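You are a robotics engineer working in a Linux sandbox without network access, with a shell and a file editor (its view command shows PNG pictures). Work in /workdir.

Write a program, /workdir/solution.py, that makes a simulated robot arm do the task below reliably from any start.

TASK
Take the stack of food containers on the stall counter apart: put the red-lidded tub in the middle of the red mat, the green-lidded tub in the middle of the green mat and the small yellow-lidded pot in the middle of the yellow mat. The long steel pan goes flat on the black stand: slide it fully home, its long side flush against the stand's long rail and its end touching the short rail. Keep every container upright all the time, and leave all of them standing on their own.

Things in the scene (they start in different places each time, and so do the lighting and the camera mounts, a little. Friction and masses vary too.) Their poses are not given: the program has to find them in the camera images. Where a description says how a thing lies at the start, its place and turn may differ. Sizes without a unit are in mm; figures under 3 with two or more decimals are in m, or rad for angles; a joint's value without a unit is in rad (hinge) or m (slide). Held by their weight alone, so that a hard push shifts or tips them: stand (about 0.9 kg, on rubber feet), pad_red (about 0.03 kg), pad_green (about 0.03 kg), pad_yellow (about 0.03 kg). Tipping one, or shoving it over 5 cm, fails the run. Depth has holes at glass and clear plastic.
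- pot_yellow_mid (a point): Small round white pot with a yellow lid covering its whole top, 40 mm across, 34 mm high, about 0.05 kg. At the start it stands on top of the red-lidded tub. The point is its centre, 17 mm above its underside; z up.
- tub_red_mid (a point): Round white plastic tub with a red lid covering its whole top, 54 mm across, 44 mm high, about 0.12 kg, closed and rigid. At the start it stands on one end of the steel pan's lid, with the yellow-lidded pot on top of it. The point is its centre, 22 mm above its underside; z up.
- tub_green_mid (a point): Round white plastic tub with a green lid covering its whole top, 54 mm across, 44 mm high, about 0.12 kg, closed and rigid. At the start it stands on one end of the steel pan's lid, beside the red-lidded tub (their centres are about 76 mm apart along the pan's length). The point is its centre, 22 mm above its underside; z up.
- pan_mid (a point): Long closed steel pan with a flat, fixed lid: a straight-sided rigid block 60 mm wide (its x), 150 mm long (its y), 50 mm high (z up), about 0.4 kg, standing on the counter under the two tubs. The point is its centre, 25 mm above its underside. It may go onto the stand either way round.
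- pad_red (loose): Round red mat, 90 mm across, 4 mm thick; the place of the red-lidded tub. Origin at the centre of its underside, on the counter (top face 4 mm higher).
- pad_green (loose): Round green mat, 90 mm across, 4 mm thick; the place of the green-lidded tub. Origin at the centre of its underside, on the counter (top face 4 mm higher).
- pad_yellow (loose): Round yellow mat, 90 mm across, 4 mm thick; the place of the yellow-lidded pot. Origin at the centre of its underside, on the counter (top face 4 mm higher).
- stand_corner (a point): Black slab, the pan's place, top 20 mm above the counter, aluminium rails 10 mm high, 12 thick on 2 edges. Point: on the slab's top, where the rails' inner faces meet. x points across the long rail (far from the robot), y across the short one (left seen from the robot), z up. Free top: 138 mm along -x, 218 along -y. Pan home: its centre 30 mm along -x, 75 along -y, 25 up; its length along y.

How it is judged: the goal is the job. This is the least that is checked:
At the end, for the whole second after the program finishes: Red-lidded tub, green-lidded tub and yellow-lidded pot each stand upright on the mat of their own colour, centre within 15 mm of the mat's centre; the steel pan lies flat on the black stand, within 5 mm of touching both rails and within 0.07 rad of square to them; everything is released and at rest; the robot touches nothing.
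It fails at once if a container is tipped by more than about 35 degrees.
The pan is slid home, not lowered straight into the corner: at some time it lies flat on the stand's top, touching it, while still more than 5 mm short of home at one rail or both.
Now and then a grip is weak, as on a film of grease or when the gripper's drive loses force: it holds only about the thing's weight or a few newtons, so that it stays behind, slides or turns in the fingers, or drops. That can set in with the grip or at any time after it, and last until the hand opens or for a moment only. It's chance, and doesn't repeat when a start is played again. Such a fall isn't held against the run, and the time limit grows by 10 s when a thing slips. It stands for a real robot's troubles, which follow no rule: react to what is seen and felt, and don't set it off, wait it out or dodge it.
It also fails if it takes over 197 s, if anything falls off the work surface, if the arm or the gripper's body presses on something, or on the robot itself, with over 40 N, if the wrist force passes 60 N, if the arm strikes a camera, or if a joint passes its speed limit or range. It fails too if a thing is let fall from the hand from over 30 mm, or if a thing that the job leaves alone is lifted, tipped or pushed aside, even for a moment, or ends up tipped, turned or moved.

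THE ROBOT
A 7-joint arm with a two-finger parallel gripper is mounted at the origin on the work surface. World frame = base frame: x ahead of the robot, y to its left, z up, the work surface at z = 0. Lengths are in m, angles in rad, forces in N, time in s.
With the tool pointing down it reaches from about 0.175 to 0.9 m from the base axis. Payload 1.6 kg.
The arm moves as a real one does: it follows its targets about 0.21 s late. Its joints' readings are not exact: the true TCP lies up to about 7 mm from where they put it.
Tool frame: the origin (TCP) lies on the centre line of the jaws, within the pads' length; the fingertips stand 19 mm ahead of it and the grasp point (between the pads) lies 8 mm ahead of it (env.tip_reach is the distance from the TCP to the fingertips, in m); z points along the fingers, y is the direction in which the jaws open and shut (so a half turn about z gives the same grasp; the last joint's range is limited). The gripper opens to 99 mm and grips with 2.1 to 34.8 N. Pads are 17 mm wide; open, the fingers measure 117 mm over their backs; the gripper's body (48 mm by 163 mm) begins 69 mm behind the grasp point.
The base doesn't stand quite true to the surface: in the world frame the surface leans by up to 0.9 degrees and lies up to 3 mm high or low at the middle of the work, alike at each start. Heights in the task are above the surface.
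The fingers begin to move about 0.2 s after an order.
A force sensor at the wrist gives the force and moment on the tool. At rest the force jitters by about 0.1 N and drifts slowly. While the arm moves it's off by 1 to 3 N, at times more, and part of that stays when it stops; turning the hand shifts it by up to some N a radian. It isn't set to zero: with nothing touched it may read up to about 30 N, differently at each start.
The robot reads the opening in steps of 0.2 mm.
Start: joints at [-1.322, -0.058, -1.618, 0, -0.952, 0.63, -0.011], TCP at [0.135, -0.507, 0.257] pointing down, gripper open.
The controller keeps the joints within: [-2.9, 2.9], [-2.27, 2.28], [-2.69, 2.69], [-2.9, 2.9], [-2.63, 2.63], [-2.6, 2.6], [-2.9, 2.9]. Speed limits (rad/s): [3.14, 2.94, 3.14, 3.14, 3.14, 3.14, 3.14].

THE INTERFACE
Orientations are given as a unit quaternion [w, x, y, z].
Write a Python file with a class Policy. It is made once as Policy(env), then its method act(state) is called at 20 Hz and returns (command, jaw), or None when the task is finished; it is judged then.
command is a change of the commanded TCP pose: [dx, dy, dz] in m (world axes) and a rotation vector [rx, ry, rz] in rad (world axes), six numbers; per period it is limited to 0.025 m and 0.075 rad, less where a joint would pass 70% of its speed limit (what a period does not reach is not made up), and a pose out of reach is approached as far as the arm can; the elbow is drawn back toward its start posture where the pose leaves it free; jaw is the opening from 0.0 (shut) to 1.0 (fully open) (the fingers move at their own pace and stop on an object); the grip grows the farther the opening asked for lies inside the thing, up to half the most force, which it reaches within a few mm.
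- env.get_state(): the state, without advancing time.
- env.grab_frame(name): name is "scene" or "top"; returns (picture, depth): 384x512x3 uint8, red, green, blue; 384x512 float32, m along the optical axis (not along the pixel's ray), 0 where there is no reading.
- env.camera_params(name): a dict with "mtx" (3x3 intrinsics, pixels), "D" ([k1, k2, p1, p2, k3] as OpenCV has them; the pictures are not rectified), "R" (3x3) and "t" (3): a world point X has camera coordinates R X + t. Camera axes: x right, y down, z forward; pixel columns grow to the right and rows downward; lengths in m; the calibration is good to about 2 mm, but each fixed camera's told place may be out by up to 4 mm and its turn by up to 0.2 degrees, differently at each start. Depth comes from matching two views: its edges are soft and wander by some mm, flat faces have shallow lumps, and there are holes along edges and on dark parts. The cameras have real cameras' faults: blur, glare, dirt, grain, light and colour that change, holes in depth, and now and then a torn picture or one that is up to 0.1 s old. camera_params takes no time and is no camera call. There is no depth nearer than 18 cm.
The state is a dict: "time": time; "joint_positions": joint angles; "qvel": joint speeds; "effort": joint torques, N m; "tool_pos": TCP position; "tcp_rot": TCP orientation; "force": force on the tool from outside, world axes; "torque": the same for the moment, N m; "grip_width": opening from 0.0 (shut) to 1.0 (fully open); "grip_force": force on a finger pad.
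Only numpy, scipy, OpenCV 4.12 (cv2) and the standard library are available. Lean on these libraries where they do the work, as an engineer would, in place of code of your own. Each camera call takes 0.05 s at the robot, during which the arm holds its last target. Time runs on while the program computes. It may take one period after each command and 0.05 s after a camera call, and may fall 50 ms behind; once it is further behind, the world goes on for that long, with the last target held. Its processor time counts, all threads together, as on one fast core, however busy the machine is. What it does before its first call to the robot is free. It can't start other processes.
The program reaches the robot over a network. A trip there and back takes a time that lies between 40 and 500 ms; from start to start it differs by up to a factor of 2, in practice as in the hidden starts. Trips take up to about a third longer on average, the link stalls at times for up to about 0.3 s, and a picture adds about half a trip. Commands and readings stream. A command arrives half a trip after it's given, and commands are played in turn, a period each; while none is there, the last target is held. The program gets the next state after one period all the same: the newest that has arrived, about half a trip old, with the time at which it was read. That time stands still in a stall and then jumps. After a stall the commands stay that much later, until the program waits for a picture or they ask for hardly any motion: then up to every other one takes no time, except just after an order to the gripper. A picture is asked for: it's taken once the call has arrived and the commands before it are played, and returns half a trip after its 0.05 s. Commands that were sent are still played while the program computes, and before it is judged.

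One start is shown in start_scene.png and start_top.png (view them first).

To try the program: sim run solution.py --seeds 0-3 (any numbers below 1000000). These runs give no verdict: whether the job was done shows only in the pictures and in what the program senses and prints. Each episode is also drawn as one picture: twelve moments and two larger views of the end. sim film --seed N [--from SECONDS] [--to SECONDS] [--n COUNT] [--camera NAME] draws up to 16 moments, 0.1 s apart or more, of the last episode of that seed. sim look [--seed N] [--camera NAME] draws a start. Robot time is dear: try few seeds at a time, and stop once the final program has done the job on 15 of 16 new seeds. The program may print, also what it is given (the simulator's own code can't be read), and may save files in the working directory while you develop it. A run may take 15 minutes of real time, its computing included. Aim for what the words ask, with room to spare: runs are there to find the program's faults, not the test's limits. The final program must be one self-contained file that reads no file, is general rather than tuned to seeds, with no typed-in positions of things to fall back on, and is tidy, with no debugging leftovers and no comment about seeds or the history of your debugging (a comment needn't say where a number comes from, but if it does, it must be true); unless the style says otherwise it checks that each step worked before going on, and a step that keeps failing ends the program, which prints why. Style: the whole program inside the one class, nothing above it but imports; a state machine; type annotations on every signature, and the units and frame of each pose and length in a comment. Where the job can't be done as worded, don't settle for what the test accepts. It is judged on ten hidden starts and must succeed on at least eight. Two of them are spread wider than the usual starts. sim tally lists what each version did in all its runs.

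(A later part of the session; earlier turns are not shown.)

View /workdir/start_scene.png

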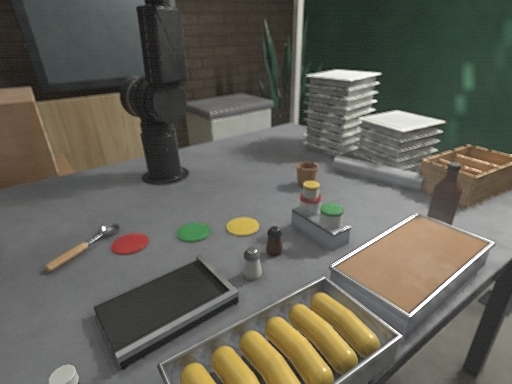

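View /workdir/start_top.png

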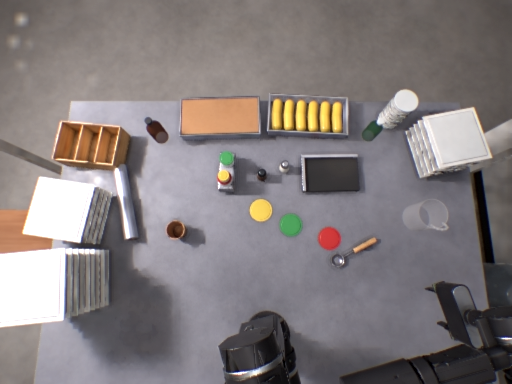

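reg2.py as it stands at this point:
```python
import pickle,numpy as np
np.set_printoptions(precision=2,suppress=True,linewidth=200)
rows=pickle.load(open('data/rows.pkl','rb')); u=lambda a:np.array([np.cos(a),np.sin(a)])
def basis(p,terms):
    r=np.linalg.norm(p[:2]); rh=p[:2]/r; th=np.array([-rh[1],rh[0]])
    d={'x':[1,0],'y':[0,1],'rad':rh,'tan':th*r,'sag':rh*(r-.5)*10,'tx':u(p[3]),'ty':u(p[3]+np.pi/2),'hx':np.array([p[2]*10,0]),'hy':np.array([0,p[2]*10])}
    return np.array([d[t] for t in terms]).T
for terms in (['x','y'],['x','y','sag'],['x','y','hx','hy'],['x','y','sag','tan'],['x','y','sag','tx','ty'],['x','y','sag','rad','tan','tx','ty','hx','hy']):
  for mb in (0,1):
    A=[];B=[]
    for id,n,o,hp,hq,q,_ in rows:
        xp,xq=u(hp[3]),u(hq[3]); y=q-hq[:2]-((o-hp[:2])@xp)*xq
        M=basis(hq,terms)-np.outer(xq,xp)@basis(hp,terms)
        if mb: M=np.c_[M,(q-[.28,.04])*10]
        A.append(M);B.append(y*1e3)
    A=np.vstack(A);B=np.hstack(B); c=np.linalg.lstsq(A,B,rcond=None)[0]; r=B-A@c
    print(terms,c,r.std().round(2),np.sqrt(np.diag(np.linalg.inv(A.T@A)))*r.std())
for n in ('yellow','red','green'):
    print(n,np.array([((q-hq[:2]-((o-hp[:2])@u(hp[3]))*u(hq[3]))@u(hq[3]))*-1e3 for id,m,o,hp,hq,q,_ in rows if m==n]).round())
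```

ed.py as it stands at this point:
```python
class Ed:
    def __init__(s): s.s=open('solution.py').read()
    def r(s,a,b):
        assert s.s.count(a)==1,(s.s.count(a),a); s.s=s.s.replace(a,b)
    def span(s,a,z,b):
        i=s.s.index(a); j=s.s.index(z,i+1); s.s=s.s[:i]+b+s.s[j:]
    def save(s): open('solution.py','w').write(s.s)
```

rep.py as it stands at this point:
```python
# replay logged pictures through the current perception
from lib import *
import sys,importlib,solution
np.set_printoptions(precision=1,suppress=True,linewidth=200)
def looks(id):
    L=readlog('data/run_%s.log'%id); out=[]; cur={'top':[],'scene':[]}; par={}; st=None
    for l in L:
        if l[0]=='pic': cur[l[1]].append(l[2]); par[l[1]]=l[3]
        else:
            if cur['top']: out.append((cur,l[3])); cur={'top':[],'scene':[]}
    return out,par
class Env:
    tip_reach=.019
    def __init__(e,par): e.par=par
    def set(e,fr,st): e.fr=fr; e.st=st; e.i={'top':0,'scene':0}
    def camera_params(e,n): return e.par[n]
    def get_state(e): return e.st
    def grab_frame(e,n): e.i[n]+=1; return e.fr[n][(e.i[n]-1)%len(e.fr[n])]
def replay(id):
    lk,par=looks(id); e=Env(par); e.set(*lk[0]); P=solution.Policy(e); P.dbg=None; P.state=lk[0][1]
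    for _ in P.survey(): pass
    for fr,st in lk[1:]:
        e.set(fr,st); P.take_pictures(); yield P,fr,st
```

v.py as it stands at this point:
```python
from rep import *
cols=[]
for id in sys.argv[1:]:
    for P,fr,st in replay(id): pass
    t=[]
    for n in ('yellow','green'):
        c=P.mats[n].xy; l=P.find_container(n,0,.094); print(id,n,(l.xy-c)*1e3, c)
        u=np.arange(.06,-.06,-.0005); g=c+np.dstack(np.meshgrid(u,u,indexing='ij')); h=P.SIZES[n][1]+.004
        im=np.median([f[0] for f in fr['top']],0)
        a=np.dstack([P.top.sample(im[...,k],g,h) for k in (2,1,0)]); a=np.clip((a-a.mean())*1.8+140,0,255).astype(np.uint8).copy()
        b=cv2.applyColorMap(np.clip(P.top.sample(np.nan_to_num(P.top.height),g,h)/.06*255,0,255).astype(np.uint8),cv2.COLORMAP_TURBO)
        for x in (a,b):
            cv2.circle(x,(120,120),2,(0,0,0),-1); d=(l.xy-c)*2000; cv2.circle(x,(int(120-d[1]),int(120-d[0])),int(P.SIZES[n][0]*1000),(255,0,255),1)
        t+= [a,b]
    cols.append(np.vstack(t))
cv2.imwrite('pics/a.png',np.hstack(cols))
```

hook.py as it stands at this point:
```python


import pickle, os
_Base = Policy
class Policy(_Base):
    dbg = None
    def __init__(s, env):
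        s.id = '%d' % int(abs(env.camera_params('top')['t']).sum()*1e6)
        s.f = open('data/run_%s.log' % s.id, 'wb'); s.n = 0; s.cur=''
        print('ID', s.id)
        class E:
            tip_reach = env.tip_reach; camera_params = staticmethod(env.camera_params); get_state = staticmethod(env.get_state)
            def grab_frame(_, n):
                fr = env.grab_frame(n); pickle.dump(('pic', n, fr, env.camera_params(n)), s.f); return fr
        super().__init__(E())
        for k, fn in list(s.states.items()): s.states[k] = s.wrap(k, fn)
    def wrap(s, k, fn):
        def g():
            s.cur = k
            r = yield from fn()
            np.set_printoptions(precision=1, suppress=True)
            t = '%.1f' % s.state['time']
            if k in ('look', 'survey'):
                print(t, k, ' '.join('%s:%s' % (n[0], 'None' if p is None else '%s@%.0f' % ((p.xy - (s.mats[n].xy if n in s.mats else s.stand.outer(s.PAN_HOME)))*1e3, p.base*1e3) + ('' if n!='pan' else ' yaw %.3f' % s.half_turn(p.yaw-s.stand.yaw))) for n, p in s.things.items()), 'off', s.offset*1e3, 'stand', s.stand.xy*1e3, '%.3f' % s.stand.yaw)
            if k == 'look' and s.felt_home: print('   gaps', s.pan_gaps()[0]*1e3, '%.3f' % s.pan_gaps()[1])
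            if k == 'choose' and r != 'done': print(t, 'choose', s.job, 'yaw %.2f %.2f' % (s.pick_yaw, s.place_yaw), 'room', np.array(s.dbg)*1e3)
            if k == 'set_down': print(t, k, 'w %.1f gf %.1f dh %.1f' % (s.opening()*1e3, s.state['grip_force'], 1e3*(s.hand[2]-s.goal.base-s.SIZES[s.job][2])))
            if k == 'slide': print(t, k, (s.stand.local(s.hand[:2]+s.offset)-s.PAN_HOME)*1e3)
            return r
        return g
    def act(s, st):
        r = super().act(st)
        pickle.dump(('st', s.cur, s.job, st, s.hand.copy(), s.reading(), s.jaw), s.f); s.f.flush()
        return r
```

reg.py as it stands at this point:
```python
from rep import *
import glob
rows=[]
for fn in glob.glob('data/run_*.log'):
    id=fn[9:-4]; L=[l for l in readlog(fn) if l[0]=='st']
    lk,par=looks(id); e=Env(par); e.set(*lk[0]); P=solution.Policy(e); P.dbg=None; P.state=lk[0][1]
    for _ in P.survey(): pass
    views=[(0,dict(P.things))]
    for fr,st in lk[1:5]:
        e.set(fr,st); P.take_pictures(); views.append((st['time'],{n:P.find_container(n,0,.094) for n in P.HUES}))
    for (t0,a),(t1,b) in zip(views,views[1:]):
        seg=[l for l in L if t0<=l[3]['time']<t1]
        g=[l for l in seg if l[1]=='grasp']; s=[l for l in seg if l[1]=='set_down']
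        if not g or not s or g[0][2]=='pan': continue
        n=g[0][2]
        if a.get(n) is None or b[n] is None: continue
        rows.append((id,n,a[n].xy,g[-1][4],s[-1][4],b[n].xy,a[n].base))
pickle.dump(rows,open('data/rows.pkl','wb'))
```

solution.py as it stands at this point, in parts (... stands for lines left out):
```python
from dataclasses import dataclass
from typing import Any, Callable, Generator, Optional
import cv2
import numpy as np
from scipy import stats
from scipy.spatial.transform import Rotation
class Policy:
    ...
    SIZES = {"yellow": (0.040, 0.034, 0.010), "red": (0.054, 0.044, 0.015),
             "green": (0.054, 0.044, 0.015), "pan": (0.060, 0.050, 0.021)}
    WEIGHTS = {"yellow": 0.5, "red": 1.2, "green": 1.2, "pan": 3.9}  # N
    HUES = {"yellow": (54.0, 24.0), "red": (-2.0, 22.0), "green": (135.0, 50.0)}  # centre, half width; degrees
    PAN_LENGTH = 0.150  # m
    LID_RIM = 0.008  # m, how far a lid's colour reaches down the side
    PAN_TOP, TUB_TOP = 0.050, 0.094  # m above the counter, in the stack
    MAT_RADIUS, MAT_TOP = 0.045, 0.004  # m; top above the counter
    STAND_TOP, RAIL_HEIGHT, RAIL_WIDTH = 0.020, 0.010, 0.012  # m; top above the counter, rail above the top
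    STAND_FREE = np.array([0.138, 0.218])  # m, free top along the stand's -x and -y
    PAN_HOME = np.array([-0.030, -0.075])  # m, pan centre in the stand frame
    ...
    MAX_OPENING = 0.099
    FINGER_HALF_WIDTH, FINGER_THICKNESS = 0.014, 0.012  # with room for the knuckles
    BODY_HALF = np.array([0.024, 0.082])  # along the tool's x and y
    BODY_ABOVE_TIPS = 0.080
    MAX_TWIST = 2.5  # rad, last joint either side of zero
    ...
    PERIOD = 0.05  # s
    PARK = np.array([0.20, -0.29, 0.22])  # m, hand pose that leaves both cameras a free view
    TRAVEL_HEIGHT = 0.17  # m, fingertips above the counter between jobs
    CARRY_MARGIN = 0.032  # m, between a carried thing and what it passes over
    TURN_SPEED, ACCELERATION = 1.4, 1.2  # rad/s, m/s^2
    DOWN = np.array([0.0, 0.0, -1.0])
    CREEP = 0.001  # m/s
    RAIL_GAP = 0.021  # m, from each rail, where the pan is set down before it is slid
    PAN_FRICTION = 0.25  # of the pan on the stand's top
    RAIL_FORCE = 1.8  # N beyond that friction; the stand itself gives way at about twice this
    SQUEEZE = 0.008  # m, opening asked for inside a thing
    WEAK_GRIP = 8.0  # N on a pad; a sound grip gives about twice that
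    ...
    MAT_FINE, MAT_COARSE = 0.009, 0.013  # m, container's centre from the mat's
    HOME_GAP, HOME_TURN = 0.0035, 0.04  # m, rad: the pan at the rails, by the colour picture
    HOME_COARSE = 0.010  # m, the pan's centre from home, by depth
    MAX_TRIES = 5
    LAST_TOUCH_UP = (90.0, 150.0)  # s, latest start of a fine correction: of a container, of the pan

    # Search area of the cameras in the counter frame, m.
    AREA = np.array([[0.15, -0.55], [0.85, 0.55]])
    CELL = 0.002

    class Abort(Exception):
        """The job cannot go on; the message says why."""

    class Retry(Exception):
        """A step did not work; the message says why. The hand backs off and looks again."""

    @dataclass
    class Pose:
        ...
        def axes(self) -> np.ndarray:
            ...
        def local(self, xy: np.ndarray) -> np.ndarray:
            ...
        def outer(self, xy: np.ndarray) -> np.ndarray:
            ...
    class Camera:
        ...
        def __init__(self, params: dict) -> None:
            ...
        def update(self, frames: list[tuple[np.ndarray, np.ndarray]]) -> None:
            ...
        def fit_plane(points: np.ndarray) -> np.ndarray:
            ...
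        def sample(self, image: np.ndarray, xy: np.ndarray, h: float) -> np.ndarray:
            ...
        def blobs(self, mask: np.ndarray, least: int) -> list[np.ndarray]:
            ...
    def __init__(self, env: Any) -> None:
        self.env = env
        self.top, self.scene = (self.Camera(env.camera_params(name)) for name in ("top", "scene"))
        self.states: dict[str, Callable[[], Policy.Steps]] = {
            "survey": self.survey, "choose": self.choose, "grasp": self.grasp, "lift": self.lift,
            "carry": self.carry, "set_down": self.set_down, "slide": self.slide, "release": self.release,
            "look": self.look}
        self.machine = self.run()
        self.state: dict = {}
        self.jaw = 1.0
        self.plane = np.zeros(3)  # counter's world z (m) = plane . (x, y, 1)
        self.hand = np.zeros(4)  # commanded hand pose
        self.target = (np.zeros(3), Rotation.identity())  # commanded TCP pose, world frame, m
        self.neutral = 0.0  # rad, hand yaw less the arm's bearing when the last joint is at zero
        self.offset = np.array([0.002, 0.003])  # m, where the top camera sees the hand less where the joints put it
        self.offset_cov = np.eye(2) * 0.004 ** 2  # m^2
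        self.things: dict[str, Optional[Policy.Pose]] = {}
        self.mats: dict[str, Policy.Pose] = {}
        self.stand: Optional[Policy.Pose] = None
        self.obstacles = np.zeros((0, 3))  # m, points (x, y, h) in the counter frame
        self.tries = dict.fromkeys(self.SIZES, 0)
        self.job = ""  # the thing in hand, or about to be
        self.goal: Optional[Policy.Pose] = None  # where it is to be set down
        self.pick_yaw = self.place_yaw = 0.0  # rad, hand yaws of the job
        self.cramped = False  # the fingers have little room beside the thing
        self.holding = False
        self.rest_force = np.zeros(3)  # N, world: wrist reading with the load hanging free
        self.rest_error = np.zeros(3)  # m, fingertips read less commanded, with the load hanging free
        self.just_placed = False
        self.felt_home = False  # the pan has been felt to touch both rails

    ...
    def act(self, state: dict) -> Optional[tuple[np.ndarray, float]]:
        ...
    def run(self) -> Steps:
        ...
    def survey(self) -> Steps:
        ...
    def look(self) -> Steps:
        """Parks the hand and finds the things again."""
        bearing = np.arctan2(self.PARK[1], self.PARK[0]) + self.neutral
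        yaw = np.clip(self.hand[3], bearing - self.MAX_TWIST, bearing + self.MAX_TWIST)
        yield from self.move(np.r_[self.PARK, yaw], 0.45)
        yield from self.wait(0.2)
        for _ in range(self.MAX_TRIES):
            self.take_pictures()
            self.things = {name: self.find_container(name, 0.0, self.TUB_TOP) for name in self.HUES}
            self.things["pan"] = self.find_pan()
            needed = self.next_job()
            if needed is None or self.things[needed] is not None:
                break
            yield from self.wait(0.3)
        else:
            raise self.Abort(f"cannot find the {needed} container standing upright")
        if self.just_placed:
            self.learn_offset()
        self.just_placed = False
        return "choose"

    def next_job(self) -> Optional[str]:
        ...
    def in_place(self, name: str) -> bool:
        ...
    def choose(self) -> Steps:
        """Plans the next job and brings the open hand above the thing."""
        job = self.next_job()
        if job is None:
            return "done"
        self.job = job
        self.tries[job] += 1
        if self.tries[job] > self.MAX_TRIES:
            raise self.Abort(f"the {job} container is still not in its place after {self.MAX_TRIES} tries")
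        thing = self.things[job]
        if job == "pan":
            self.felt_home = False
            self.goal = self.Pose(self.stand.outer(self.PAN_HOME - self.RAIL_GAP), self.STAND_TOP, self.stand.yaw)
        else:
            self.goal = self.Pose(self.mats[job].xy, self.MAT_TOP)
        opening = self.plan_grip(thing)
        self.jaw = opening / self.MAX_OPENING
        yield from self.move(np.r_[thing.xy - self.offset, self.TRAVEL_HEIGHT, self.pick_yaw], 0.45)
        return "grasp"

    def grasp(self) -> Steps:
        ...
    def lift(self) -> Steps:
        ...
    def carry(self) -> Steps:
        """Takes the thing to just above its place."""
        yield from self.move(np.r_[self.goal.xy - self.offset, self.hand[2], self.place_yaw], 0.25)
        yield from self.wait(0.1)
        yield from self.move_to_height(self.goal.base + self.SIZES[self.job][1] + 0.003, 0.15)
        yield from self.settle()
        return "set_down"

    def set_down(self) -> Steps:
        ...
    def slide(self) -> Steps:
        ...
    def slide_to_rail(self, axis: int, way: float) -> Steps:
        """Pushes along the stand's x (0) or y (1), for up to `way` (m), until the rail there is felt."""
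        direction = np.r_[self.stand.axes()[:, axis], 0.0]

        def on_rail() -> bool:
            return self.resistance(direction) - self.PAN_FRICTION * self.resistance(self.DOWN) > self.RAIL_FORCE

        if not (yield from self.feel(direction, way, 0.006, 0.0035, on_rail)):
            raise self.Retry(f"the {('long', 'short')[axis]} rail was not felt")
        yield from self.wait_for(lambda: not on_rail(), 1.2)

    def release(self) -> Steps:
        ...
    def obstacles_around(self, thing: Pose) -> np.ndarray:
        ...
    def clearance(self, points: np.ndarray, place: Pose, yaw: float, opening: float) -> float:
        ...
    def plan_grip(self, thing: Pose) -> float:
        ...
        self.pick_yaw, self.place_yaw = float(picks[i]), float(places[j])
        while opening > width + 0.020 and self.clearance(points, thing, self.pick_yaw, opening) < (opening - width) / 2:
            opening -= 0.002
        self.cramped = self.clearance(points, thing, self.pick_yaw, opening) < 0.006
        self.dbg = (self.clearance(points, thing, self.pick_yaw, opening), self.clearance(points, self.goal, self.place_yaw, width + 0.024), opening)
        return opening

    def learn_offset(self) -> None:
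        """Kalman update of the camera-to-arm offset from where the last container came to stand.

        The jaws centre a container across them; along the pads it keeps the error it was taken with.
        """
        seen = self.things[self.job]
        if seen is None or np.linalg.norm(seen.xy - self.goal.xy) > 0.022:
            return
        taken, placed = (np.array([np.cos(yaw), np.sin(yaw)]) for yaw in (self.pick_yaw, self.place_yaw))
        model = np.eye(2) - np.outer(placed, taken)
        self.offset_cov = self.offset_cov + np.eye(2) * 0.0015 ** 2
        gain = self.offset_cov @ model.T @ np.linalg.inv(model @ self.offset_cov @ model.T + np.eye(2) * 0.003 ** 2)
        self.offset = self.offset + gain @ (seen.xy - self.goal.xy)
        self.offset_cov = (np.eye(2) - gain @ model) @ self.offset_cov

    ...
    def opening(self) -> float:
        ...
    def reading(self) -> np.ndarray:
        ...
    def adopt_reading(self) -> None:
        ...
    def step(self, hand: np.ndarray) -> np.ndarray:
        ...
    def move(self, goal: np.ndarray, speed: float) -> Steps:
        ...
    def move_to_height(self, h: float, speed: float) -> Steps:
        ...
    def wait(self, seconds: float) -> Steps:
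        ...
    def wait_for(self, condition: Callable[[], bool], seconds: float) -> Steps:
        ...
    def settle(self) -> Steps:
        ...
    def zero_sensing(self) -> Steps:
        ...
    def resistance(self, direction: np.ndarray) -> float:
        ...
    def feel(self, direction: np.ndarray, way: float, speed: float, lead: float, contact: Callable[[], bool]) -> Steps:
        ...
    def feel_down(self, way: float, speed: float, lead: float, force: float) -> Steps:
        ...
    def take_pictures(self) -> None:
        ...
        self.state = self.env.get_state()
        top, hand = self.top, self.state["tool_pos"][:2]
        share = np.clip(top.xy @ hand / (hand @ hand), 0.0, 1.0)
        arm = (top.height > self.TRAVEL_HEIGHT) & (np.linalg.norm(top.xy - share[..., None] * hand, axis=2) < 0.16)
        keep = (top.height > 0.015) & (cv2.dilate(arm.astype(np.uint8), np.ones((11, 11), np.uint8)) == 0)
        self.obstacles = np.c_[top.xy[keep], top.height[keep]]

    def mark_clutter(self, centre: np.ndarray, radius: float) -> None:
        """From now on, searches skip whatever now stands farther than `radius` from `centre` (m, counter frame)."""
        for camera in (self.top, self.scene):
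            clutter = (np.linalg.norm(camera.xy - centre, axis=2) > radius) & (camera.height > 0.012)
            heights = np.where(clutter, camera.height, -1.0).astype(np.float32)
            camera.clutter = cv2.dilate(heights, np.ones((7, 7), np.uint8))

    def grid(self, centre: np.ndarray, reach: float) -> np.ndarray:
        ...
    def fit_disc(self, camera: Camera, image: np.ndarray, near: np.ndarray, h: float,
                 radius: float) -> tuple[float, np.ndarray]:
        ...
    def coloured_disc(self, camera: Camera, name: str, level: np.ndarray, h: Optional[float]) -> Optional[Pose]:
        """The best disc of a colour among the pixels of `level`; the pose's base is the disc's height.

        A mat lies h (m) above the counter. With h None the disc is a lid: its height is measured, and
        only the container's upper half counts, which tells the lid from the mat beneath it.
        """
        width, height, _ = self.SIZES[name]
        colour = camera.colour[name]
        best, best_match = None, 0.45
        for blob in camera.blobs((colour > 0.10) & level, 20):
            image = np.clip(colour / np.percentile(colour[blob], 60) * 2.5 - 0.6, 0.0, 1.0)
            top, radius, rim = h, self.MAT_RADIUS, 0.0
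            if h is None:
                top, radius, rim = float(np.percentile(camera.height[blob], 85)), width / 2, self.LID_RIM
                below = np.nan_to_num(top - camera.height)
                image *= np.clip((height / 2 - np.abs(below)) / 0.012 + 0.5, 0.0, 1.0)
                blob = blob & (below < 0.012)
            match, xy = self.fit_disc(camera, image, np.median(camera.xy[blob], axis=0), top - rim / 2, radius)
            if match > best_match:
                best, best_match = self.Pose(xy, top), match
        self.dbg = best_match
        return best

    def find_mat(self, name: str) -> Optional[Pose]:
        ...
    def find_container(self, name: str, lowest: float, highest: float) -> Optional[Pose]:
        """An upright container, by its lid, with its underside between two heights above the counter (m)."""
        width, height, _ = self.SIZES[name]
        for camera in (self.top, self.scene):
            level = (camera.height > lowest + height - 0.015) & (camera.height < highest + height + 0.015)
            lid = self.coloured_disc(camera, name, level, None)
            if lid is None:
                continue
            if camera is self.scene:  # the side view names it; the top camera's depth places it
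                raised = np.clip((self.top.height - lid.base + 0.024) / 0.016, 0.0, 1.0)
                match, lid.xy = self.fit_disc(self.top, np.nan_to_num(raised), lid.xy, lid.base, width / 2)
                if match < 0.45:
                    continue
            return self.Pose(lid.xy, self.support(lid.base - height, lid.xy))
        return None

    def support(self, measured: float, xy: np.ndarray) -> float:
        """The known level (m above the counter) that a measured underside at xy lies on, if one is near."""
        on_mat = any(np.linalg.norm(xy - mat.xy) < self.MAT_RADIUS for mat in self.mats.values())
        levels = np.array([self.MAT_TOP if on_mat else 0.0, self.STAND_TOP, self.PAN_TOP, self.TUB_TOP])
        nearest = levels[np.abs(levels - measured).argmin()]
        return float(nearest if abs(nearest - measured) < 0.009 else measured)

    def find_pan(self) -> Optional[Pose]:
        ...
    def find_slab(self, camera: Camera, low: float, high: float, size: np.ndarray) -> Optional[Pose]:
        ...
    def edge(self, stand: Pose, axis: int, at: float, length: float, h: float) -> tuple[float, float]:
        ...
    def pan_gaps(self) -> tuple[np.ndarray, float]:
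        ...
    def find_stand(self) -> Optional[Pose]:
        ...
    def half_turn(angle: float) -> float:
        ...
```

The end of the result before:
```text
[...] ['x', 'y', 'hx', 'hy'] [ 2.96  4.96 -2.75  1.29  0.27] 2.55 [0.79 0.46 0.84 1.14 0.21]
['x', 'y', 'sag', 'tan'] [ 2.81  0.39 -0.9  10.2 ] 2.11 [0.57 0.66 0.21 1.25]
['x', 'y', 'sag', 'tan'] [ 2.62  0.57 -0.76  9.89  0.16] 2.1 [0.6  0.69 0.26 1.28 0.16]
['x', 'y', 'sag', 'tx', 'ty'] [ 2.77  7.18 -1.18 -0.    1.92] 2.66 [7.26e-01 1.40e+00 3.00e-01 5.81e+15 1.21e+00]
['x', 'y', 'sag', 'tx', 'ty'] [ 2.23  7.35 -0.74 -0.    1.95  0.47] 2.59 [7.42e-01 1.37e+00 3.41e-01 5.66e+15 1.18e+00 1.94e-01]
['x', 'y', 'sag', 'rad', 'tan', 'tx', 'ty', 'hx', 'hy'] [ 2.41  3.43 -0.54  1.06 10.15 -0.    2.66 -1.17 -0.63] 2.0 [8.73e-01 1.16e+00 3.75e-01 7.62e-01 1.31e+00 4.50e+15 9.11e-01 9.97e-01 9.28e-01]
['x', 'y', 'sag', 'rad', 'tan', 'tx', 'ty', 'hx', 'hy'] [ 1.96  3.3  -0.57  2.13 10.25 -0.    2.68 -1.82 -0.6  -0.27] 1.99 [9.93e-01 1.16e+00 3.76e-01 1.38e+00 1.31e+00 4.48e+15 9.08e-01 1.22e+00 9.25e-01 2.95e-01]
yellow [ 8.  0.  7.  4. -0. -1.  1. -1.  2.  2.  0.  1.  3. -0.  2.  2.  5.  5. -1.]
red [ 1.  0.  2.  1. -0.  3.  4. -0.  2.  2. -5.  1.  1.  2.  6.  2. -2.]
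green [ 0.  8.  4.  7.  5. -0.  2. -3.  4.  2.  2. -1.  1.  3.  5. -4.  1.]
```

```bash
cd /workdir; sed -i "s/'hx':/'rot':np.array([-p[1],p[0]]),'sc':p[:2]*1,'hx':/; s/^for terms in .*/for terms in (['x','y','rot','sc'],['x','y','rot']):/" reg2.py; python3 reg2.py | head -4
```

```text
['x', 'y', 'rot', 'sc'] [ 3.93  0.07 11.02 -2.25] 2.22 [0.81 0.69 1.29 1.33]
['x', 'y', 'rot', 'sc'] [ 3.55  0.81  9.69 -2.91  0.48] 2.14 [0.79 0.7  1.3  1.3  0.14]
['x', 'y', 'rot'] [ 3.    0.05 11.03] 2.22 [0.6  0.69 1.29]
['x', 'y', 'rot'] [2.41 0.71 9.84 0.43] 2.17 [0.61 0.71 1.32 0.14]
```

```bash
cd /workdir; python3 - <<'E'
from ed import Ed
import re
e=Ed()
e.r("self.offset = np.array([0.002, 0.003])  # m, where the top camera sees the hand less where the joints put it","self.offset = np.array([0.003, 0.0])  # m, counter frame: hand as seen less hand as read, beyond turn and sag")
e.r("np.eye(2) * 0.004 ** 2","np.eye(2) * 0.003 ** 2")
e.r("np.eye(2) * 0.0015 ** 2","np.eye(2) * 0.001 ** 2")
e.r("    # Motion.\n","""    # How the true hand differs from the joints' reading; fitted to trial placements.
    BASE_TURN = 0.010  # rad about the base axis
    SAG, SAG_REACH = 0.009, 0.5  # m short per m of reach beyond SAG_REACH (m)

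    # Motion.
""")
e.r("np.r_[thing.xy - self.offset, self.TRAVEL_HEIGHT, self.pick_yaw]","self.hand_over(thing.xy, self.TRAVEL_HEIGHT, self.pick_yaw)")
e.r("np.r_[self.goal.xy - self.offset, self.hand[2], self.place_yaw]","self.hand_over(self.goal.xy, self.hand[2], self.place_yaw)")
e.r("    def learn_offset(",'''    def hand_over(self, xy: np.ndarray, h: float, yaw: float) -> np.ndarray:
        """The hand pose to command so that the true hand comes to xy, h (m) and yaw (rad) in the counter frame."""
        turned = self.BASE_TURN * np.array([-xy[1], xy[0]])
        short = self.SAG * xy * (1.0 - self.SAG_REACH / np.linalg.norm(xy))
        return np.r_[xy - turned + short - self.offset, h, yaw - self.BASE_TURN]

    def learn_offset(''')
e.r("direction = np.r_[self.stand.axes()[:, axis], 0.0]","angle = self.stand.yaw - self.BASE_TURN + axis * np.pi / 2\n        direction = np.array([np.cos(angle), np.sin(angle), 0.0])")
e.r("""            self.things = {name: self.find_container(name, 0.0, self.TUB_TOP) for name in self.HUES}
            self.things["pan"] = self.find_pan()
""","            self.update_things()\n")
e.r("    def mark_clutter(",'''    def update_things(self) -> None:
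        """Finds the containers and the pan in the newest pictures, and follows a mat that was shifted."""
        for name in self.HUES:
            mat = self.coloured_disc(self.top, name, self.top.height < 0.014, self.MAT_TOP)
            if mat is not None and 0.005 < np.linalg.norm(mat.xy - self.mats[name].xy) < 0.050:
                self.mats[name] = mat
            found, before = self.find_container(name, 0.0, self.TUB_TOP), self.things.get(name)
            if found is None and before is not None and name != self.job:
                found = self.confirm_by_depth(name, before)
            self.things[name] = found
        self.things["pan"] = self.find_pan()

    def mark_clutter(''')
e.span("            if lid is None:\n","    def support(",'''            if lid is not None:
                pose = self.Pose(lid.xy, self.support(lid.base - height, lid.xy))
                return pose if camera is self.top else self.confirm_by_depth(name, pose)
        return None

    def confirm_by_depth(self, name: str, rough: Pose) -> Optional[Pose]:
        """A container near a rough pose, from the top camera's depth alone: for when glare hides its colour."""
        width, height, _ = self.SIZES[name]
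        top = rough.base + height
        raised = np.nan_to_num(np.clip((self.top.height - top + 0.024) / 0.016, 0.0, 1.0))
        match, xy = self.fit_disc(self.top, raised, rough.xy, top, width / 2)
        return self.Pose(xy, rough.base) if match > self.LEAST_MATCH else None

''')
e.r("None, 0.45\n","None, self.LEAST_MATCH\n")
e.r("    CELL = 0.002\n","    CELL = 0.002\n    LEAST_MATCH = 0.45  # of a disc, on the scale of fit_disc\n")
e.r('width, height, _ = self.SIZES[name]\n        for camera in (self.top, self.scene):\n            level','height = self.SIZES[name][1]\n        for camera in (self.top, self.scene):\n            level')
e.s=re.sub(r"\n *self\.dbg = [^\n]*","",e.s)
e.r('cannot find the {needed} container standing upright','cannot find the {needed} container (it may have fallen over)')
e.save()
E
python3 - <<'E'
s=open('/workdir/hook.py').read()
s=s.replace("'room', np.array(s.dbg)*1e3","'open %.0f'%(s.jaw*99), 'CRAMPED'*s.cramped").replace("s.stand.local(s.hand[:2]+s.offset)-s.PAN_HOME","s.stand.local(s.hand[:2]+s.goal.xy-s.hand_over(s.goal.xy,0,0)[:2])-s.PAN_HOME")
open('/workdir/hook.py','w').write(s)
E
cat > v.py <<'E'
from rep import *
import glob
for fn in glob.glob('data/run_*.log'):
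    o=[]
    for P,fr,st in replay(fn[9:-4]):
        m=[P.coloured_disc(P.top,n,P.top.height<.014,.004) for n in P.HUES]
        o.append([-1 if a is None else np.linalg.norm(a.xy-P.mats[n].xy)*1e3 for a,n in zip(m,P.HUES)])
        P.update_things()
        for n in P.HUES:
            if P.things[n] is None or P.confirm_by_depth(n,P.things[n]) is None: print('  miss',fn,n,P.things[n])
    if o: print(fn,np.max(o,0),np.min(o,0))
E
python3 v.py; cat solution.py
```

```text
data/run_1745799.log [0.4 0.5 0.4] [0.3 0.1 0.1]
data/run_1651446.log [1.  0.3 0.2] [0.4 0.1 0.1]
data/run_1708585.log [1.6 2.3 1.6] [1.1 0.3 0.2]
data/run_1687386.log [1.2 0.3 0.5] [0.1 0.  0.1]
data/run_1725240.log [0.6 0.5 0.4] [0.2 0.  0.1]
data/run_1708204.log [0.4 0.3 0.3] [0.2 0.1 0.1]
data/run_1723801.log [0.6 0.3 0.6] [0.2 0.2 0.1]
data/run_1726420.log [0.2 0.2 0.3] [0.1 0.1 0. ]
data/run_1683576.log [0.5 0.3 0.4] [0.3 0.1 0.1]
data/run_1701628.log [0.8 1.  0.2] [0.3 0.2 0.1]
data/run_1718922.log [0.3 0.2 0.2] [0.2 0.1 0.1]
data/run_1661547.log [0.7 0.6 0.4] [0.  0.2 0. ]
data/run_1691435.log [0.7 0.3 0.6] [0.3 0.1 0.2]
data/run_1730875.log [0.3 0.4 0.3] [0.1 0.  0.2]
data/run_1725814.log [4.2 1.2 3.7] [1.  0.5 0.2]
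data/run_1748019.log [0.5 0.4 0.2] [0.3 0.  0. ]
data/run_1697923.log [0.3 0.6 0.2] [0.1 0.1 0. ]
from dataclasses import dataclass
from typing import Any, Callable, Generator, Optional

import cv2
import numpy as np
from scipy import stats
from scipy.spatial.transform import Rotation


class Policy:
    """Unstacks three containers onto their mats and slides the pan home on its stand.

    State machine (each state is a generator of commands that returns the next state):
        survey -> choose -> grasp -> lift -> carry -> set_down [-> slide] -> release -> look -> choose ...
    `choose` picks the next job from what the cameras show, so a thing that slipped or was
    badly placed is simply taken again from where it is.

    Units are m, rad, N and s. Frames:
        world    the robot's base frame.
        counter  x, y as the top camera sees them in the world frame; h above the counter's surface.
        stand    origin where the rails' inner faces meet; x across the long rail, y across the short.
    A hand pose is (x, y, h) of the fingertips in the counter frame and a yaw, the direction of the
    tool's x axis about the counter's normal; the jaws move at right angles to it.
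    """

    Steps = Generator[np.ndarray, None, Any]  # yields one six-number command per period

    # The things: (width across the jaws, height, fingertips above the underside when held), m.
    SIZES = {"yellow": (0.040, 0.034, 0.010), "red": (0.054, 0.044, 0.015),
             "green": (0.054, 0.044, 0.015), "pan": (0.060, 0.050, 0.021)}
    WEIGHTS = {"yellow": 0.5, "red": 1.2, "green": 1.2, "pan": 3.9}  # N
    HUES = {"yellow": (54.0, 24.0), "red": (-2.0, 22.0), "green": (135.0, 50.0)}  # centre, half width; degrees
    PAN_LENGTH = 0.150  # m
    LID_RIM = 0.008  # m, how far a lid's colour reaches down the side
    PAN_TOP, TUB_TOP = 0.050, 0.094  # m above the counter, in the stack
    MAT_RADIUS, MAT_TOP = 0.045, 0.004  # m; top above the counter
    STAND_TOP, RAIL_HEIGHT, RAIL_WIDTH = 0.020, 0.010, 0.012  # m; top above the counter, rail above the top
    STAND_FREE = np.array([0.138, 0.218])  # m, free top along the stand's -x and -y
    PAN_HOME = np.array([-0.030, -0.075])  # m, pan centre in the stand frame

    # The hand, m.
    MAX_OPENING = 0.099
    FINGER_HALF_WIDTH, FINGER_THICKNESS = 0.014, 0.012  # with room for the knuckles
    BODY_HALF = np.array([0.024, 0.082])  # along the tool's x and y
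    BODY_ABOVE_TIPS = 0.080
    MAX_TWIST = 2.5  # rad, last joint either side of zero

    # How the true hand differs from the joints' reading; fitted to trial placements.
    BASE_TURN = 0.010  # rad about the base axis
    SAG, SAG_REACH = 0.009, 0.5  # m short per m of reach beyond SAG_REACH (m)

    # Motion.
    PERIOD = 0.05  # s
    PARK = np.array([0.20, -0.29, 0.22])  # m, hand pose that leaves both cameras a free view
    TRAVEL_HEIGHT = 0.17  # m, fingertips above the counter between jobs
    CARRY_MARGIN = 0.032  # m, between a carried thing and what it passes over
    TURN_SPEED, ACCELERATION = 1.4, 1.2  # rad/s, m/s^2
    DOWN = np.array([0.0, 0.0, -1.0])
    CREEP = 0.001  # m/s
    RAIL_GAP = 0.021  # m, from each rail, where the pan is set down before it is slid
    PAN_FRICTION = 0.25  # of the pan on the stand's top
    RAIL_FORCE = 1.8  # N beyond that friction; the stand itself gives way at about twice this
    SQUEEZE = 0.008  # m, opening asked for inside a thing
    WEAK_GRIP = 8.0  # N on a pad; a sound grip gives about twice that

    # Checks.
    MAT_FINE, MAT_COARSE = 0.009, 0.013  # m, container's centre from the mat's
    HOME_GAP, HOME_TURN = 0.0035, 0.04  # m, rad: the pan at the rails, by the colour picture
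    HOME_COARSE = 0.010  # m, the pan's centre from home, by depth
    MAX_TRIES = 5
    LAST_TOUCH_UP = (90.0, 150.0)  # s, latest start of a fine correction: of a container, of the pan

    # Search area of the cameras in the counter frame, m.
    AREA = np.array([[0.15, -0.55], [0.85, 0.55]])
    CELL = 0.002
    LEAST_MATCH = 0.45  # of a disc, on the scale of fit_disc

    class Abort(Exception):
        """The job cannot go on; the message says why."""

    class Retry(Exception):
        """A step did not work; the message says why. The hand backs off and looks again."""

    @dataclass
    class Pose:
        """Where a thing stands, in the counter frame."""
        xy: np.ndarray  # m, centre (the stand: its corner)
        base: float  # m, underside above the counter
        yaw: float = 0.0  # rad, direction of its x axis

        def axes(self) -> np.ndarray:
            """Its x and y axes as columns."""
            c, s = np.cos(self.yaw), np.sin(self.yaw)
            return np.array([[c, -s], [s, c]])

        def local(self, xy: np.ndarray) -> np.ndarray:
            """Counter-frame points in its own frame, m."""
            return (xy - self.xy) @ self.axes()

        def outer(self, xy: np.ndarray) -> np.ndarray:
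            """Points of its own frame in the counter frame, m."""
            return self.xy + xy @ self.axes().T

    class Camera:
        """One fixed camera and its newest picture, with heights above the counter."""

        def __init__(self, params: dict) -> None:
            self.k, self.d, self.r, self.t = (np.asarray(params[key], float) for key in ("mtx", "D", "R", "t"))
            pixels = np.dstack(np.meshgrid(np.arange(512.0), np.arange(384.0)))
            flat = cv2.undistortPoints(pixels.reshape(-1, 1, 2), self.k, self.d).reshape(384, 512, 2)
            self.rays = np.dstack([flat, np.ones((384, 512))]) @ self.r  # world, per m of depth
            self.origin = -self.r.T @ self.t  # m, world
            self.plane: Optional[np.ndarray] = None  # counter's world z = plane . (x, y, 1)
            self.clutter = np.full((384, 512), -1.0)  # m, per pixel: height of the things that are left alone

        def update(self, frames: list[tuple[np.ndarray, np.ndarray]]) -> None:
            """Merges frames; the median drops a torn one."""
            picture = np.median([frame[0] for frame in frames], axis=0).astype(np.float32)
            depths = np.array([frame[1] for frame in frames])
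            count = (depths > 0).sum(axis=0)
            ranked = np.sort(np.where(depths > 0, depths, np.inf), axis=0)
            middle = np.stack([np.maximum(count - 1, 0) // 2, count // 2])
            depth = np.where(count > 0, np.take_along_axis(ranked, middle, axis=0).mean(axis=0), np.nan)
            points = self.origin + self.rays * depth[..., None]  # m, world
            inside = np.all((points[..., :2] > Policy.AREA[0]) & (points[..., :2] < Policy.AREA[1]), axis=-1)
            if self.plane is None:
                self.plane = self.fit_plane(points[inside & (np.abs(points[..., 2]) < 0.03)])
            self.xy = points[..., :2]
            self.height = (points[..., 2] - points[..., :2] @ self.plane[:2] - self.plane[2]).astype(np.float32)
            self.inside = inside
            grey = np.median(picture[inside & (np.abs(self.height) < 0.005)], axis=0)
            picture = picture / grey  # the bare counter is the white reference
            self.brightness = picture.mean(axis=2)
            hsv = cv2.cvtColor(cv2.GaussianBlur(picture, (0, 0), 0.6), cv2.COLOR_RGB2HSV)
            self.colour = {}  # per colour: saturation where the hue fits
            for name, (hue, width) in Policy.HUES.items():
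                off = np.abs((hsv[..., 0] - hue + 180.0) % 360.0 - 180.0)
                self.colour[name] = hsv[..., 1] * np.clip(3.0 * (1.0 - off / width), 0.0, 1.0)

        @staticmethod
        def fit_plane(points: np.ndarray) -> np.ndarray:
            """Trimmed least squares through world points (m) that lie near the counter."""
            if len(points) < 2000:
                raise Policy.Abort("a camera does not see the counter")
            design = np.c_[points[:, :2], np.ones(len(points))]
            keep = np.ones(len(points), bool)
            for limit in (0.012, 0.007, 0.005, 0.004, 0.004):
                plane = np.linalg.lstsq(design[keep], points[keep, 2], rcond=None)[0]
                keep = np.abs(design @ plane - points[:, 2]) < limit
            return plane

        def sample(self, image: np.ndarray, xy: np.ndarray, h: float) -> np.ndarray:
            """Values of an image at a 2-D array of counter points (m), all h above the counter."""
            world = np.dstack([xy, xy @ self.plane[:2] + self.plane[2] + h])
            pixels = cv2.projectPoints(world.reshape(-1, 3) @ self.r.T + self.t, np.zeros(3), np.zeros(3),
                                       self.k, self.d)[0]
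            pixels = pixels.reshape(xy.shape).astype(np.float32)
            return cv2.remap(image.astype(np.float32), pixels, None, cv2.INTER_LINEAR)

        def blobs(self, mask: np.ndarray, least: int) -> list[np.ndarray]:
            """Connected parts of a pixel mask, of at least `least` pixels, in the search area and not clutter."""
            mask = mask & self.inside & (self.height > self.clutter + 0.010)
            _, labels, table, _ = cv2.connectedComponentsWithStats(mask.astype(np.uint8))
            return [labels == i for i in np.flatnonzero(table[:, cv2.CC_STAT_AREA] >= least) if i > 0]

    def __init__(self, env: Any) -> None:
        self.env = env
        self.top, self.scene = (self.Camera(env.camera_params(name)) for name in ("top", "scene"))
        self.states: dict[str, Callable[[], Policy.Steps]] = {
            "survey": self.survey, "choose": self.choose, "grasp": self.grasp, "lift": self.lift,
            "carry": self.carry, "set_down": self.set_down, "slide": self.slide, "release": self.release,
            "look": self.look}
        self.machine = self.run()
        self.state: dict = {}
        self.jaw = 1.0
        self.plane = np.zeros(3)  # counter's world z (m) = plane . (x, y, 1)
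        self.hand = np.zeros(4)  # commanded hand pose
        self.target = (np.zeros(3), Rotation.identity())  # commanded TCP pose, world frame, m
        self.neutral = 0.0  # rad, hand yaw less the arm's bearing when the last joint is at zero
        self.offset = np.array([0.003, 0.0])  # m, counter frame: hand as seen less hand as read, beyond turn and sag
        self.offset_cov = np.eye(2) * 0.003 ** 2  # m^2
        self.things: dict[str, Optional[Policy.Pose]] = {}
        self.mats: dict[str, Policy.Pose] = {}
        self.stand: Optional[Policy.Pose] = None
        self.obstacles = np.zeros((0, 3))  # m, points (x, y, h) in the counter frame
        self.tries = dict.fromkeys(self.SIZES, 0)
        self.job = ""  # the thing in hand, or about to be
        self.goal: Optional[Policy.Pose] = None  # where it is to be set down
        self.pick_yaw = self.place_yaw = 0.0  # rad, hand yaws of the job
        self.cramped = False  # the fingers have little room beside the thing
        self.holding = False
        self.rest_force = np.zeros(3)  # N, world: wrist reading with the load hanging free
        self.rest_error = np.zeros(3)  # m, fingertips read less commanded, with the load hanging free
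        self.just_placed = False
        self.felt_home = False  # the pan has been felt to touch both rails

    # ------------------------------------------------------------------ state machine

    def act(self, state: dict) -> Optional[tuple[np.ndarray, float]]:
        self.state = state
        command = next(self.machine, None)
        return None if command is None else (command, self.jaw)

    def run(self) -> Steps:
        name = "survey"
        while name != "done":
            try:
                name = yield from self.states[name]()
            except self.Retry as trouble:
                print(f"{self.state['time']:.1f} s, {name} ({self.job}): {trouble}")
                name = "release"
            except self.Abort as trouble:
                print(f"Stopped in state {name}: {trouble}")
                return
        print(f"Done after {self.state['time']:.1f} s")

    def survey(self) -> Steps:
        """Finds the counter, the mats, the stand and the stack; the arm has not moved yet."""
        for _ in range(self.MAX_TRIES):
            self.take_pictures()
            mats = {name: self.find_mat(name) for name in self.HUES}
            self.stand = self.find_stand()
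            green, yellow = self.find_container("green", self.PAN_TOP, self.PAN_TOP), None
            if green is not None:
                self.mark_clutter(green.xy, 0.130)
                yellow = self.find_container("yellow", self.TUB_TOP, self.TUB_TOP)
            seen = {"stand": self.stand, "stack": yellow, **{f"{name} mat": mat for name, mat in mats.items()}}
            missing = [name for name, pose in seen.items() if pose is None]
            if not missing:
                break
            self.mark_clutter(np.zeros(2), np.inf)
            yield from self.wait(0.3)
        else:
            raise self.Abort(f"cannot find: {', '.join(missing)}")
        self.mats, self.things = mats, {"yellow": yellow, "green": green}
        self.mark_clutter((yellow.xy + green.xy) / 2, 0.7 * self.PAN_LENGTH)
        self.plane = (self.top.plane + self.scene.plane) / 2
        self.adopt_reading()
        self.neutral = self.hand[3] - np.arctan2(self.hand[1], self.hand[0]) + self.state["joint_positions"][6]
        return "choose"

    def look(self) -> Steps:
        """Parks the hand and finds the things again."""
        bearing = np.arctan2(self.PARK[1], self.PARK[0]) + self.neutral
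        yaw = np.clip(self.hand[3], bearing - self.MAX_TWIST, bearing + self.MAX_TWIST)
        yield from self.move(np.r_[self.PARK, yaw], 0.45)
        yield from self.wait(0.2)
        for _ in range(self.MAX_TRIES):
            self.take_pictures()
            self.update_things()
            needed = self.next_job()
            if needed is None or self.things[needed] is not None:
                break
            yield from self.wait(0.3)
        else:
            raise self.Abort(f"cannot find the {needed} container (it may have fallen over)")
        if self.just_placed:
            self.learn_offset()
        self.just_placed = False
        return "choose"

    def next_job(self) -> Optional[str]:
        """The first thing, from the top of the stack down, that is not seen in its place."""
< truncated lines 281-528 >
...ing = np.diff(np.arctan2(path[:, 1], path[:, 0]))  # rad, of the first joint
        turn = 20 * np.abs([swing, np.diff(path[:, 3]) - swing]).max()  # rad, at the steepest rate; also the last joint
        duration = max(1.5 * distance / speed, 1.5 * max(turn, abs(goal[3] - start[3])) / self.TURN_SPEED,
                       np.sqrt(6.0 * distance / self.ACCELERATION), self.PERIOD)
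        count = int(np.ceil(duration / self.PERIOD))
        for share in np.arange(1, count + 1) / count:
            yield self.step(start + (goal - start) * share ** 2 * (3.0 - 2.0 * share))

    def move_to_height(self, h: float, speed: float) -> Steps:
        """Vertical move of the fingertips to h above the counter (m) at a peak speed in m/s."""
        yield from self.move(np.r_[self.hand[:2], h, self.hand[3]], speed)

    def wait(self, seconds: float) -> Steps:
        for _ in range(round(seconds / self.PERIOD)):
            yield self.step(self.hand)

    def wait_for(self, condition: Callable[[], bool], seconds: float) -> Steps:
        """Holds still until the condition is met; returns whether it was in time."""
        for _ in range(round(seconds / self.PERIOD)):
            if condition():
                return True
            yield self.step(self.hand)
        return condition()

    def settle(self) -> Steps:
        """Waits until the arm is where it was sent, and makes up what the controller left out."""
        goal = self.hand.copy()
        for _ in range(3):
            if (yield from self.wait_for(lambda: np.linalg.norm(self.reading() - goal[:3]) < 0.0025, 2.5)):
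                return
            self.adopt_reading()
            yield from self.move(goal, 0.05)
        raise self.Abort("the arm does not reach its target")

    def zero_sensing(self) -> Steps:
        """Notes the wrist force and the position error of the resting arm with its load."""
        yield from self.wait(0.15)
        forces = []
        for _ in range(5):
            yield self.step(self.hand)
            forces.append(self.state["force"])
        self.rest_force, self.rest_error = np.mean(forces, axis=0), self.reading() - self.hand[:3]

    def resistance(self, direction: np.ndarray) -> float:
        """Force (N) that opposes a move along a unit direction of the counter frame."""
        return float((self.rest_force - self.state["force"]) @ direction)

    def feel(self, direction: np.ndarray, way: float, speed: float, lead: float, contact: Callable[[], bool]) -> Steps:
        """Moves up to `way` (m) along a unit direction, at up to `speed` (m/s); returns whether it made contact.

        The command slows to a creep when it is `lead` (m) ahead of the reading, which bounds the push
        whatever the network's delay. On contact it returns to just before where that was felt.
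        """
        start, heading = self.hand.copy(), np.r_[direction, 0.0]
        sent, felt = 0.0, 0
        for _ in range(round((way / self.CREEP + 2.0) / self.PERIOD)):
            reached = (self.reading() - self.rest_error - start[:3]) @ direction
            felt = felt + 1 if contact() else 0
            if felt >= 2:
                yield self.step(start + heading * (reached - 0.0003))
                return True
            if reached > way - 0.002 and not felt:
                break
            if not felt:
                sent += np.clip(reached + lead - sent, self.CREEP * self.PERIOD, speed * self.PERIOD)
            yield self.step(start + heading * min(sent, way))
        return False

    def feel_down(self, way: float, speed: float, lead: float, force: float) -> Steps:
        """`feel` straight down until something bears `force` (N)."""
        return (yield from self.feel(self.DOWN, way, speed, lead, lambda: self.resistance(self.DOWN) > force))

    # ------------------------------------------------------------------ perception

    def take_pictures(self) -> None:
        """New pictures from both cameras, and the obstacles the top one shows apart from the arm."""
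        self.top.update([self.env.grab_frame("top") for _ in range(3)])
        self.scene.update([self.env.grab_frame("scene")])
        self.state = self.env.get_state()
        top, hand = self.top, self.state["tool_pos"][:2]
        share = np.clip(top.xy @ hand / (hand @ hand), 0.0, 1.0)
        arm = (top.height > self.TRAVEL_HEIGHT) & (np.linalg.norm(top.xy - share[..., None] * hand, axis=2) < 0.16)
        keep = (top.height > 0.015) & (cv2.dilate(arm.astype(np.uint8), np.ones((11, 11), np.uint8)) == 0)
        self.obstacles = np.c_[top.xy[keep], top.height[keep]]

    def update_things(self) -> None:
        """Finds the containers and the pan in the newest pictures, and follows a mat that was shifted."""
        for name in self.HUES:
            mat = self.coloured_disc(self.top, name, self.top.height < 0.014, self.MAT_TOP)
            if mat is not None and 0.005 < np.linalg.norm(mat.xy - self.mats[name].xy) < 0.050:
                self.mats[name] = mat
            found, before = self.find_container(name, 0.0, self.TUB_TOP), self.things.get(name)
            if found is None and before is not None and name != self.job:
                found = self.confirm_by_depth(name, before)
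            self.things[name] = found
        self.things["pan"] = self.find_pan()

    def mark_clutter(self, centre: np.ndarray, radius: float) -> None:
        """From now on, searches skip whatever now stands farther than `radius` from `centre` (m, counter frame)."""
        for camera in (self.top, self.scene):
            clutter = (np.linalg.norm(camera.xy - centre, axis=2) > radius) & (camera.height > 0.012)
            heights = np.where(clutter, camera.height, -1.0).astype(np.float32)
            camera.clutter = cv2.dilate(heights, np.ones((7, 7), np.uint8))

    def grid(self, centre: np.ndarray, reach: float) -> np.ndarray:
        """Square grid of counter points (m) that reaches `reach` either side of `centre`."""
        steps = np.arange(-round(reach / self.CELL), round(reach / self.CELL) + 1) * self.CELL
        return centre + np.dstack(np.meshgrid(steps, steps, indexing="ij"))

    def fit_disc(self, camera: Camera, image: np.ndarray, near: np.ndarray, h: float,
                 radius: float) -> tuple[float, np.ndarray]:
        """Best bright disc at height h near a point: (match, up to 1; centre). Counter frame, m."""
        distance = np.linalg.norm(self.grid(np.zeros(2), radius + 0.012), axis=2)
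        disc = np.clip((radius - distance) / self.CELL + 0.5, 0.0, 1.0)
        ring = (1.0 - disc) * (distance < radius + 0.012)
        kernel = (disc / disc.sum() - ring / ring.sum()).astype(np.float32)
        points = self.grid(near, radius + 0.036)
        match = cv2.matchTemplate(camera.sample(image, points, h), kernel, cv2.TM_CCORR)
        peak = np.maximum(match - (match.max() - 0.05), 0.0)
        edge = len(kernel) // 2
        return float(match.max()), np.tensordot(peak, points[edge:-edge, edge:-edge], 2) / peak.sum()

    def coloured_disc(self, camera: Camera, name: str, level: np.ndarray, h: Optional[float]) -> Optional[Pose]:
        """The best disc of a colour among the pixels of `level`; the pose's base is the disc's height.

        A mat lies h (m) above the counter. With h None the disc is a lid: its height is measured, and
        only the container's upper half counts, which tells the lid from the mat beneath it.
        """
        width, height, _ = self.SIZES[name]
        colour = camera.colour[name]
        best, best_match = None, self.LEAST_MATCH
        for blob in camera.blobs((colour > 0.10) & level, 20):
            image = np.clip(colour / np.percentile(colour[blob], 60) * 2.5 - 0.6, 0.0, 1.0)
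            top, radius, rim = h, self.MAT_RADIUS, 0.0
            if h is None:
                top, radius, rim = float(np.percentile(camera.height[blob], 85)), width / 2, self.LID_RIM
                below = np.nan_to_num(top - camera.height)
                image *= np.clip((height / 2 - np.abs(below)) / 0.012 + 0.5, 0.0, 1.0)
                blob = blob & (below < 0.012)
            match, xy = self.fit_disc(camera, image, np.median(camera.xy[blob], axis=0), top - rim / 2, radius)
            if match > best_match:
                best, best_match = self.Pose(xy, top), match
        return best

    def find_mat(self, name: str) -> Optional[Pose]:
        """The mat of a colour, from the top camera or, where that one is dazzled, from the other."""
        for camera, h in ((self.top, self.MAT_TOP), (self.scene, self.MAT_TOP / 2)):
            mat = self.coloured_disc(camera, name, camera.height < 0.014, h)
            if mat is not None:
                return mat
        return None

    def find_container(self, name: str, lowest: float, highest: float) -> Optional[Pose]:
        """An upright container, by its lid, with its underside between two heights above the counter (m)."""
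        height = self.SIZES[name][1]
        for camera in (self.top, self.scene):
            level = (camera.height > lowest + height - 0.015) & (camera.height < highest + height + 0.015)
            lid = self.coloured_disc(camera, name, level, None)
            if lid is not None:
                pose = self.Pose(lid.xy, self.support(lid.base - height, lid.xy))
                return pose if camera is self.top else self.confirm_by_depth(name, pose)
        return None

    def confirm_by_depth(self, name: str, rough: Pose) -> Optional[Pose]:
        """A container near a rough pose, from the top camera's depth alone: for when glare hides its colour."""
        width, height, _ = self.SIZES[name]
        top = rough.base + height
        raised = np.nan_to_num(np.clip((self.top.height - top + 0.024) / 0.016, 0.0, 1.0))
        match, xy = self.fit_disc(self.top, raised, rough.xy, top, width / 2)
        return self.Pose(xy, rough.base) if match > self.LEAST_MATCH else None

    def support(self, measured: float, xy: np.ndarray) -> float:
        """The known level (m above the counter) that a measured underside at xy lies on, if one is near."""
        on_mat = any(np.linalg.norm(xy - mat.xy) < self.MAT_RADIUS for mat in self.mats.values())
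        levels = np.array([self.MAT_TOP if on_mat else 0.0, self.STAND_TOP, self.PAN_TOP, self.TUB_TOP])
        nearest = levels[np.abs(levels - measured).argmin()]
        return float(nearest if abs(nearest - measured) < 0.009 else measured)

    def find_pan(self) -> Optional[Pose]:
        """The pan with nothing on it: first anything of its size above the rails, then its top alone."""
        width, height, _ = self.SIZES["pan"]
        size = np.array([width, self.PAN_LENGTH])
        views = []
        for camera in (self.top, self.scene):
            pan = self.find_slab(camera, 0.040, 0.100, size)
            if pan is not None:
                views.append(self.find_slab(camera, pan.base - 0.016, 0.100, size) or pan)
        if not views:
            return None
        pan = views[0]
        disagreement = self.half_turn(views[-1].yaw - pan.yaw)
        yaw = pan.yaw + (0.4 * disagreement if abs(disagreement) < 0.2 else 0.0)
        return self.Pose(pan.xy, self.support(pan.base - height, pan.xy), yaw)

    def find_slab(self, camera: Camera, low: float, high: float, size: np.ndarray) -> Optional[Pose]:
        """A flat rectangle (size along its x, y) whose top lies between two heights. Counter frame, m."""
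        level = ((camera.height > low) & (camera.height < high)).astype(np.uint8)
        level = cv2.morphologyEx(level, cv2.MORPH_OPEN, cv2.getStructuringElement(cv2.MORPH_ELLIPSE, (5, 5)))
        best, best_misfit = None, 0.022
        for blob in camera.blobs(level > 0, 150):
            points = camera.xy[blob]
            outline = cv2.moments(cv2.convexHull((points * 1000).astype(np.float32)))  # mm
            spread = np.array([[outline["mu20"], outline["mu11"]], [outline["mu11"], outline["mu02"]]])
            variances, directions = np.linalg.eigh(spread / outline["m00"])
            misfit = np.abs(np.sqrt(12 * variances) / 1000 - size).max()
            if misfit < best_misfit:
                centre = np.array([outline["m10"], outline["m01"]]) / outline["m00"] / 1000
                yaw = self.half_turn(np.arctan2(directions[1, 0], directions[0, 0]))
                best, best_misfit = self.Pose(centre, float(np.percentile(camera.height[blob], 60)), yaw), misfit
        return best

    def edge(self, stand: Pose, axis: int, at: float, length: float, h: float) -> tuple[float, float]:
        """A straight edge in the top picture: (m it lies along the axis from where expected, rad it is turned).

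        It is expected at `at` (m) on the stand's x (0) or y (1) axis, h above the counter, and runs for `length`
        from the other rail. The picture brightens along the axis there.
        """
        along = np.linspace(-length + 0.012, -0.012, 30)
        across = np.arange(-0.012, 0.0121, 0.0002)
        local = np.zeros((len(along), len(across), 2))
        local[..., axis], local[..., 1 - axis] = at + across, along[:, None]
        profile = self.top.sample(self.top.brightness, stand.outer(local), h)
        rise = np.gradient(cv2.GaussianBlur(profile, (0, 0), sigmaX=8.0, sigmaY=0.5), axis=1)
        found = across[rise.argmax(axis=1)]
        slope = stats.theilslopes(found, along).slope
        return float(np.median(found)), float(slope if axis == 1 else -slope)

    def pan_gaps(self) -> tuple[np.ndarray, float]:
        """From its lid's edges against the black top: the pan's gaps to both rails (m) and its turn (rad)."""
        width, height, _ = self.SIZES["pan"]
        side, turn = self.edge(self.stand, 0, -width, self.PAN_LENGTH, self.STAND_TOP + height)
        end, _ = self.edge(self.stand, 1, -self.PAN_LENGTH, width, self.STAND_TOP + height)
        return -np.array([side, end]), turn

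    def find_stand(self) -> Optional[Pose]:
        """The stand's corner: roughly from depth, then from the edges of its rails against the black top."""
        free, rail_h = self.STAND_FREE, self.STAND_TOP + self.RAIL_HEIGHT / 2
        size = free + self.RAIL_WIDTH
        slab = self.find_slab(self.top, 0.012, 0.036, size) or self.find_slab(self.scene, 0.012, 0.036, size)
        if slab is None:
            return None
        stand = self.Pose(slab.outer(size / 2 - self.RAIL_WIDTH), 0.0, slab.yaw)
        for _ in range(4):
            rails = np.array([self.edge(stand, axis, 0.0, free[1 - axis], rail_h) for axis in (0, 1)])
            middle = stand.outer(rails[:, 0] - free / 2)
            stand = self.Pose(middle, 0.0, stand.yaw + rails[:, 1] @ [0.8, 0.2])
            stand.xy = stand.outer(free / 2)
        return stand

    @staticmethod
    def half_turn(angle: float) -> float:
        """The same line's angle within a quarter turn of zero, rad."""
        return float((angle + np.pi / 2) % np.pi - np.pi / 2)
```

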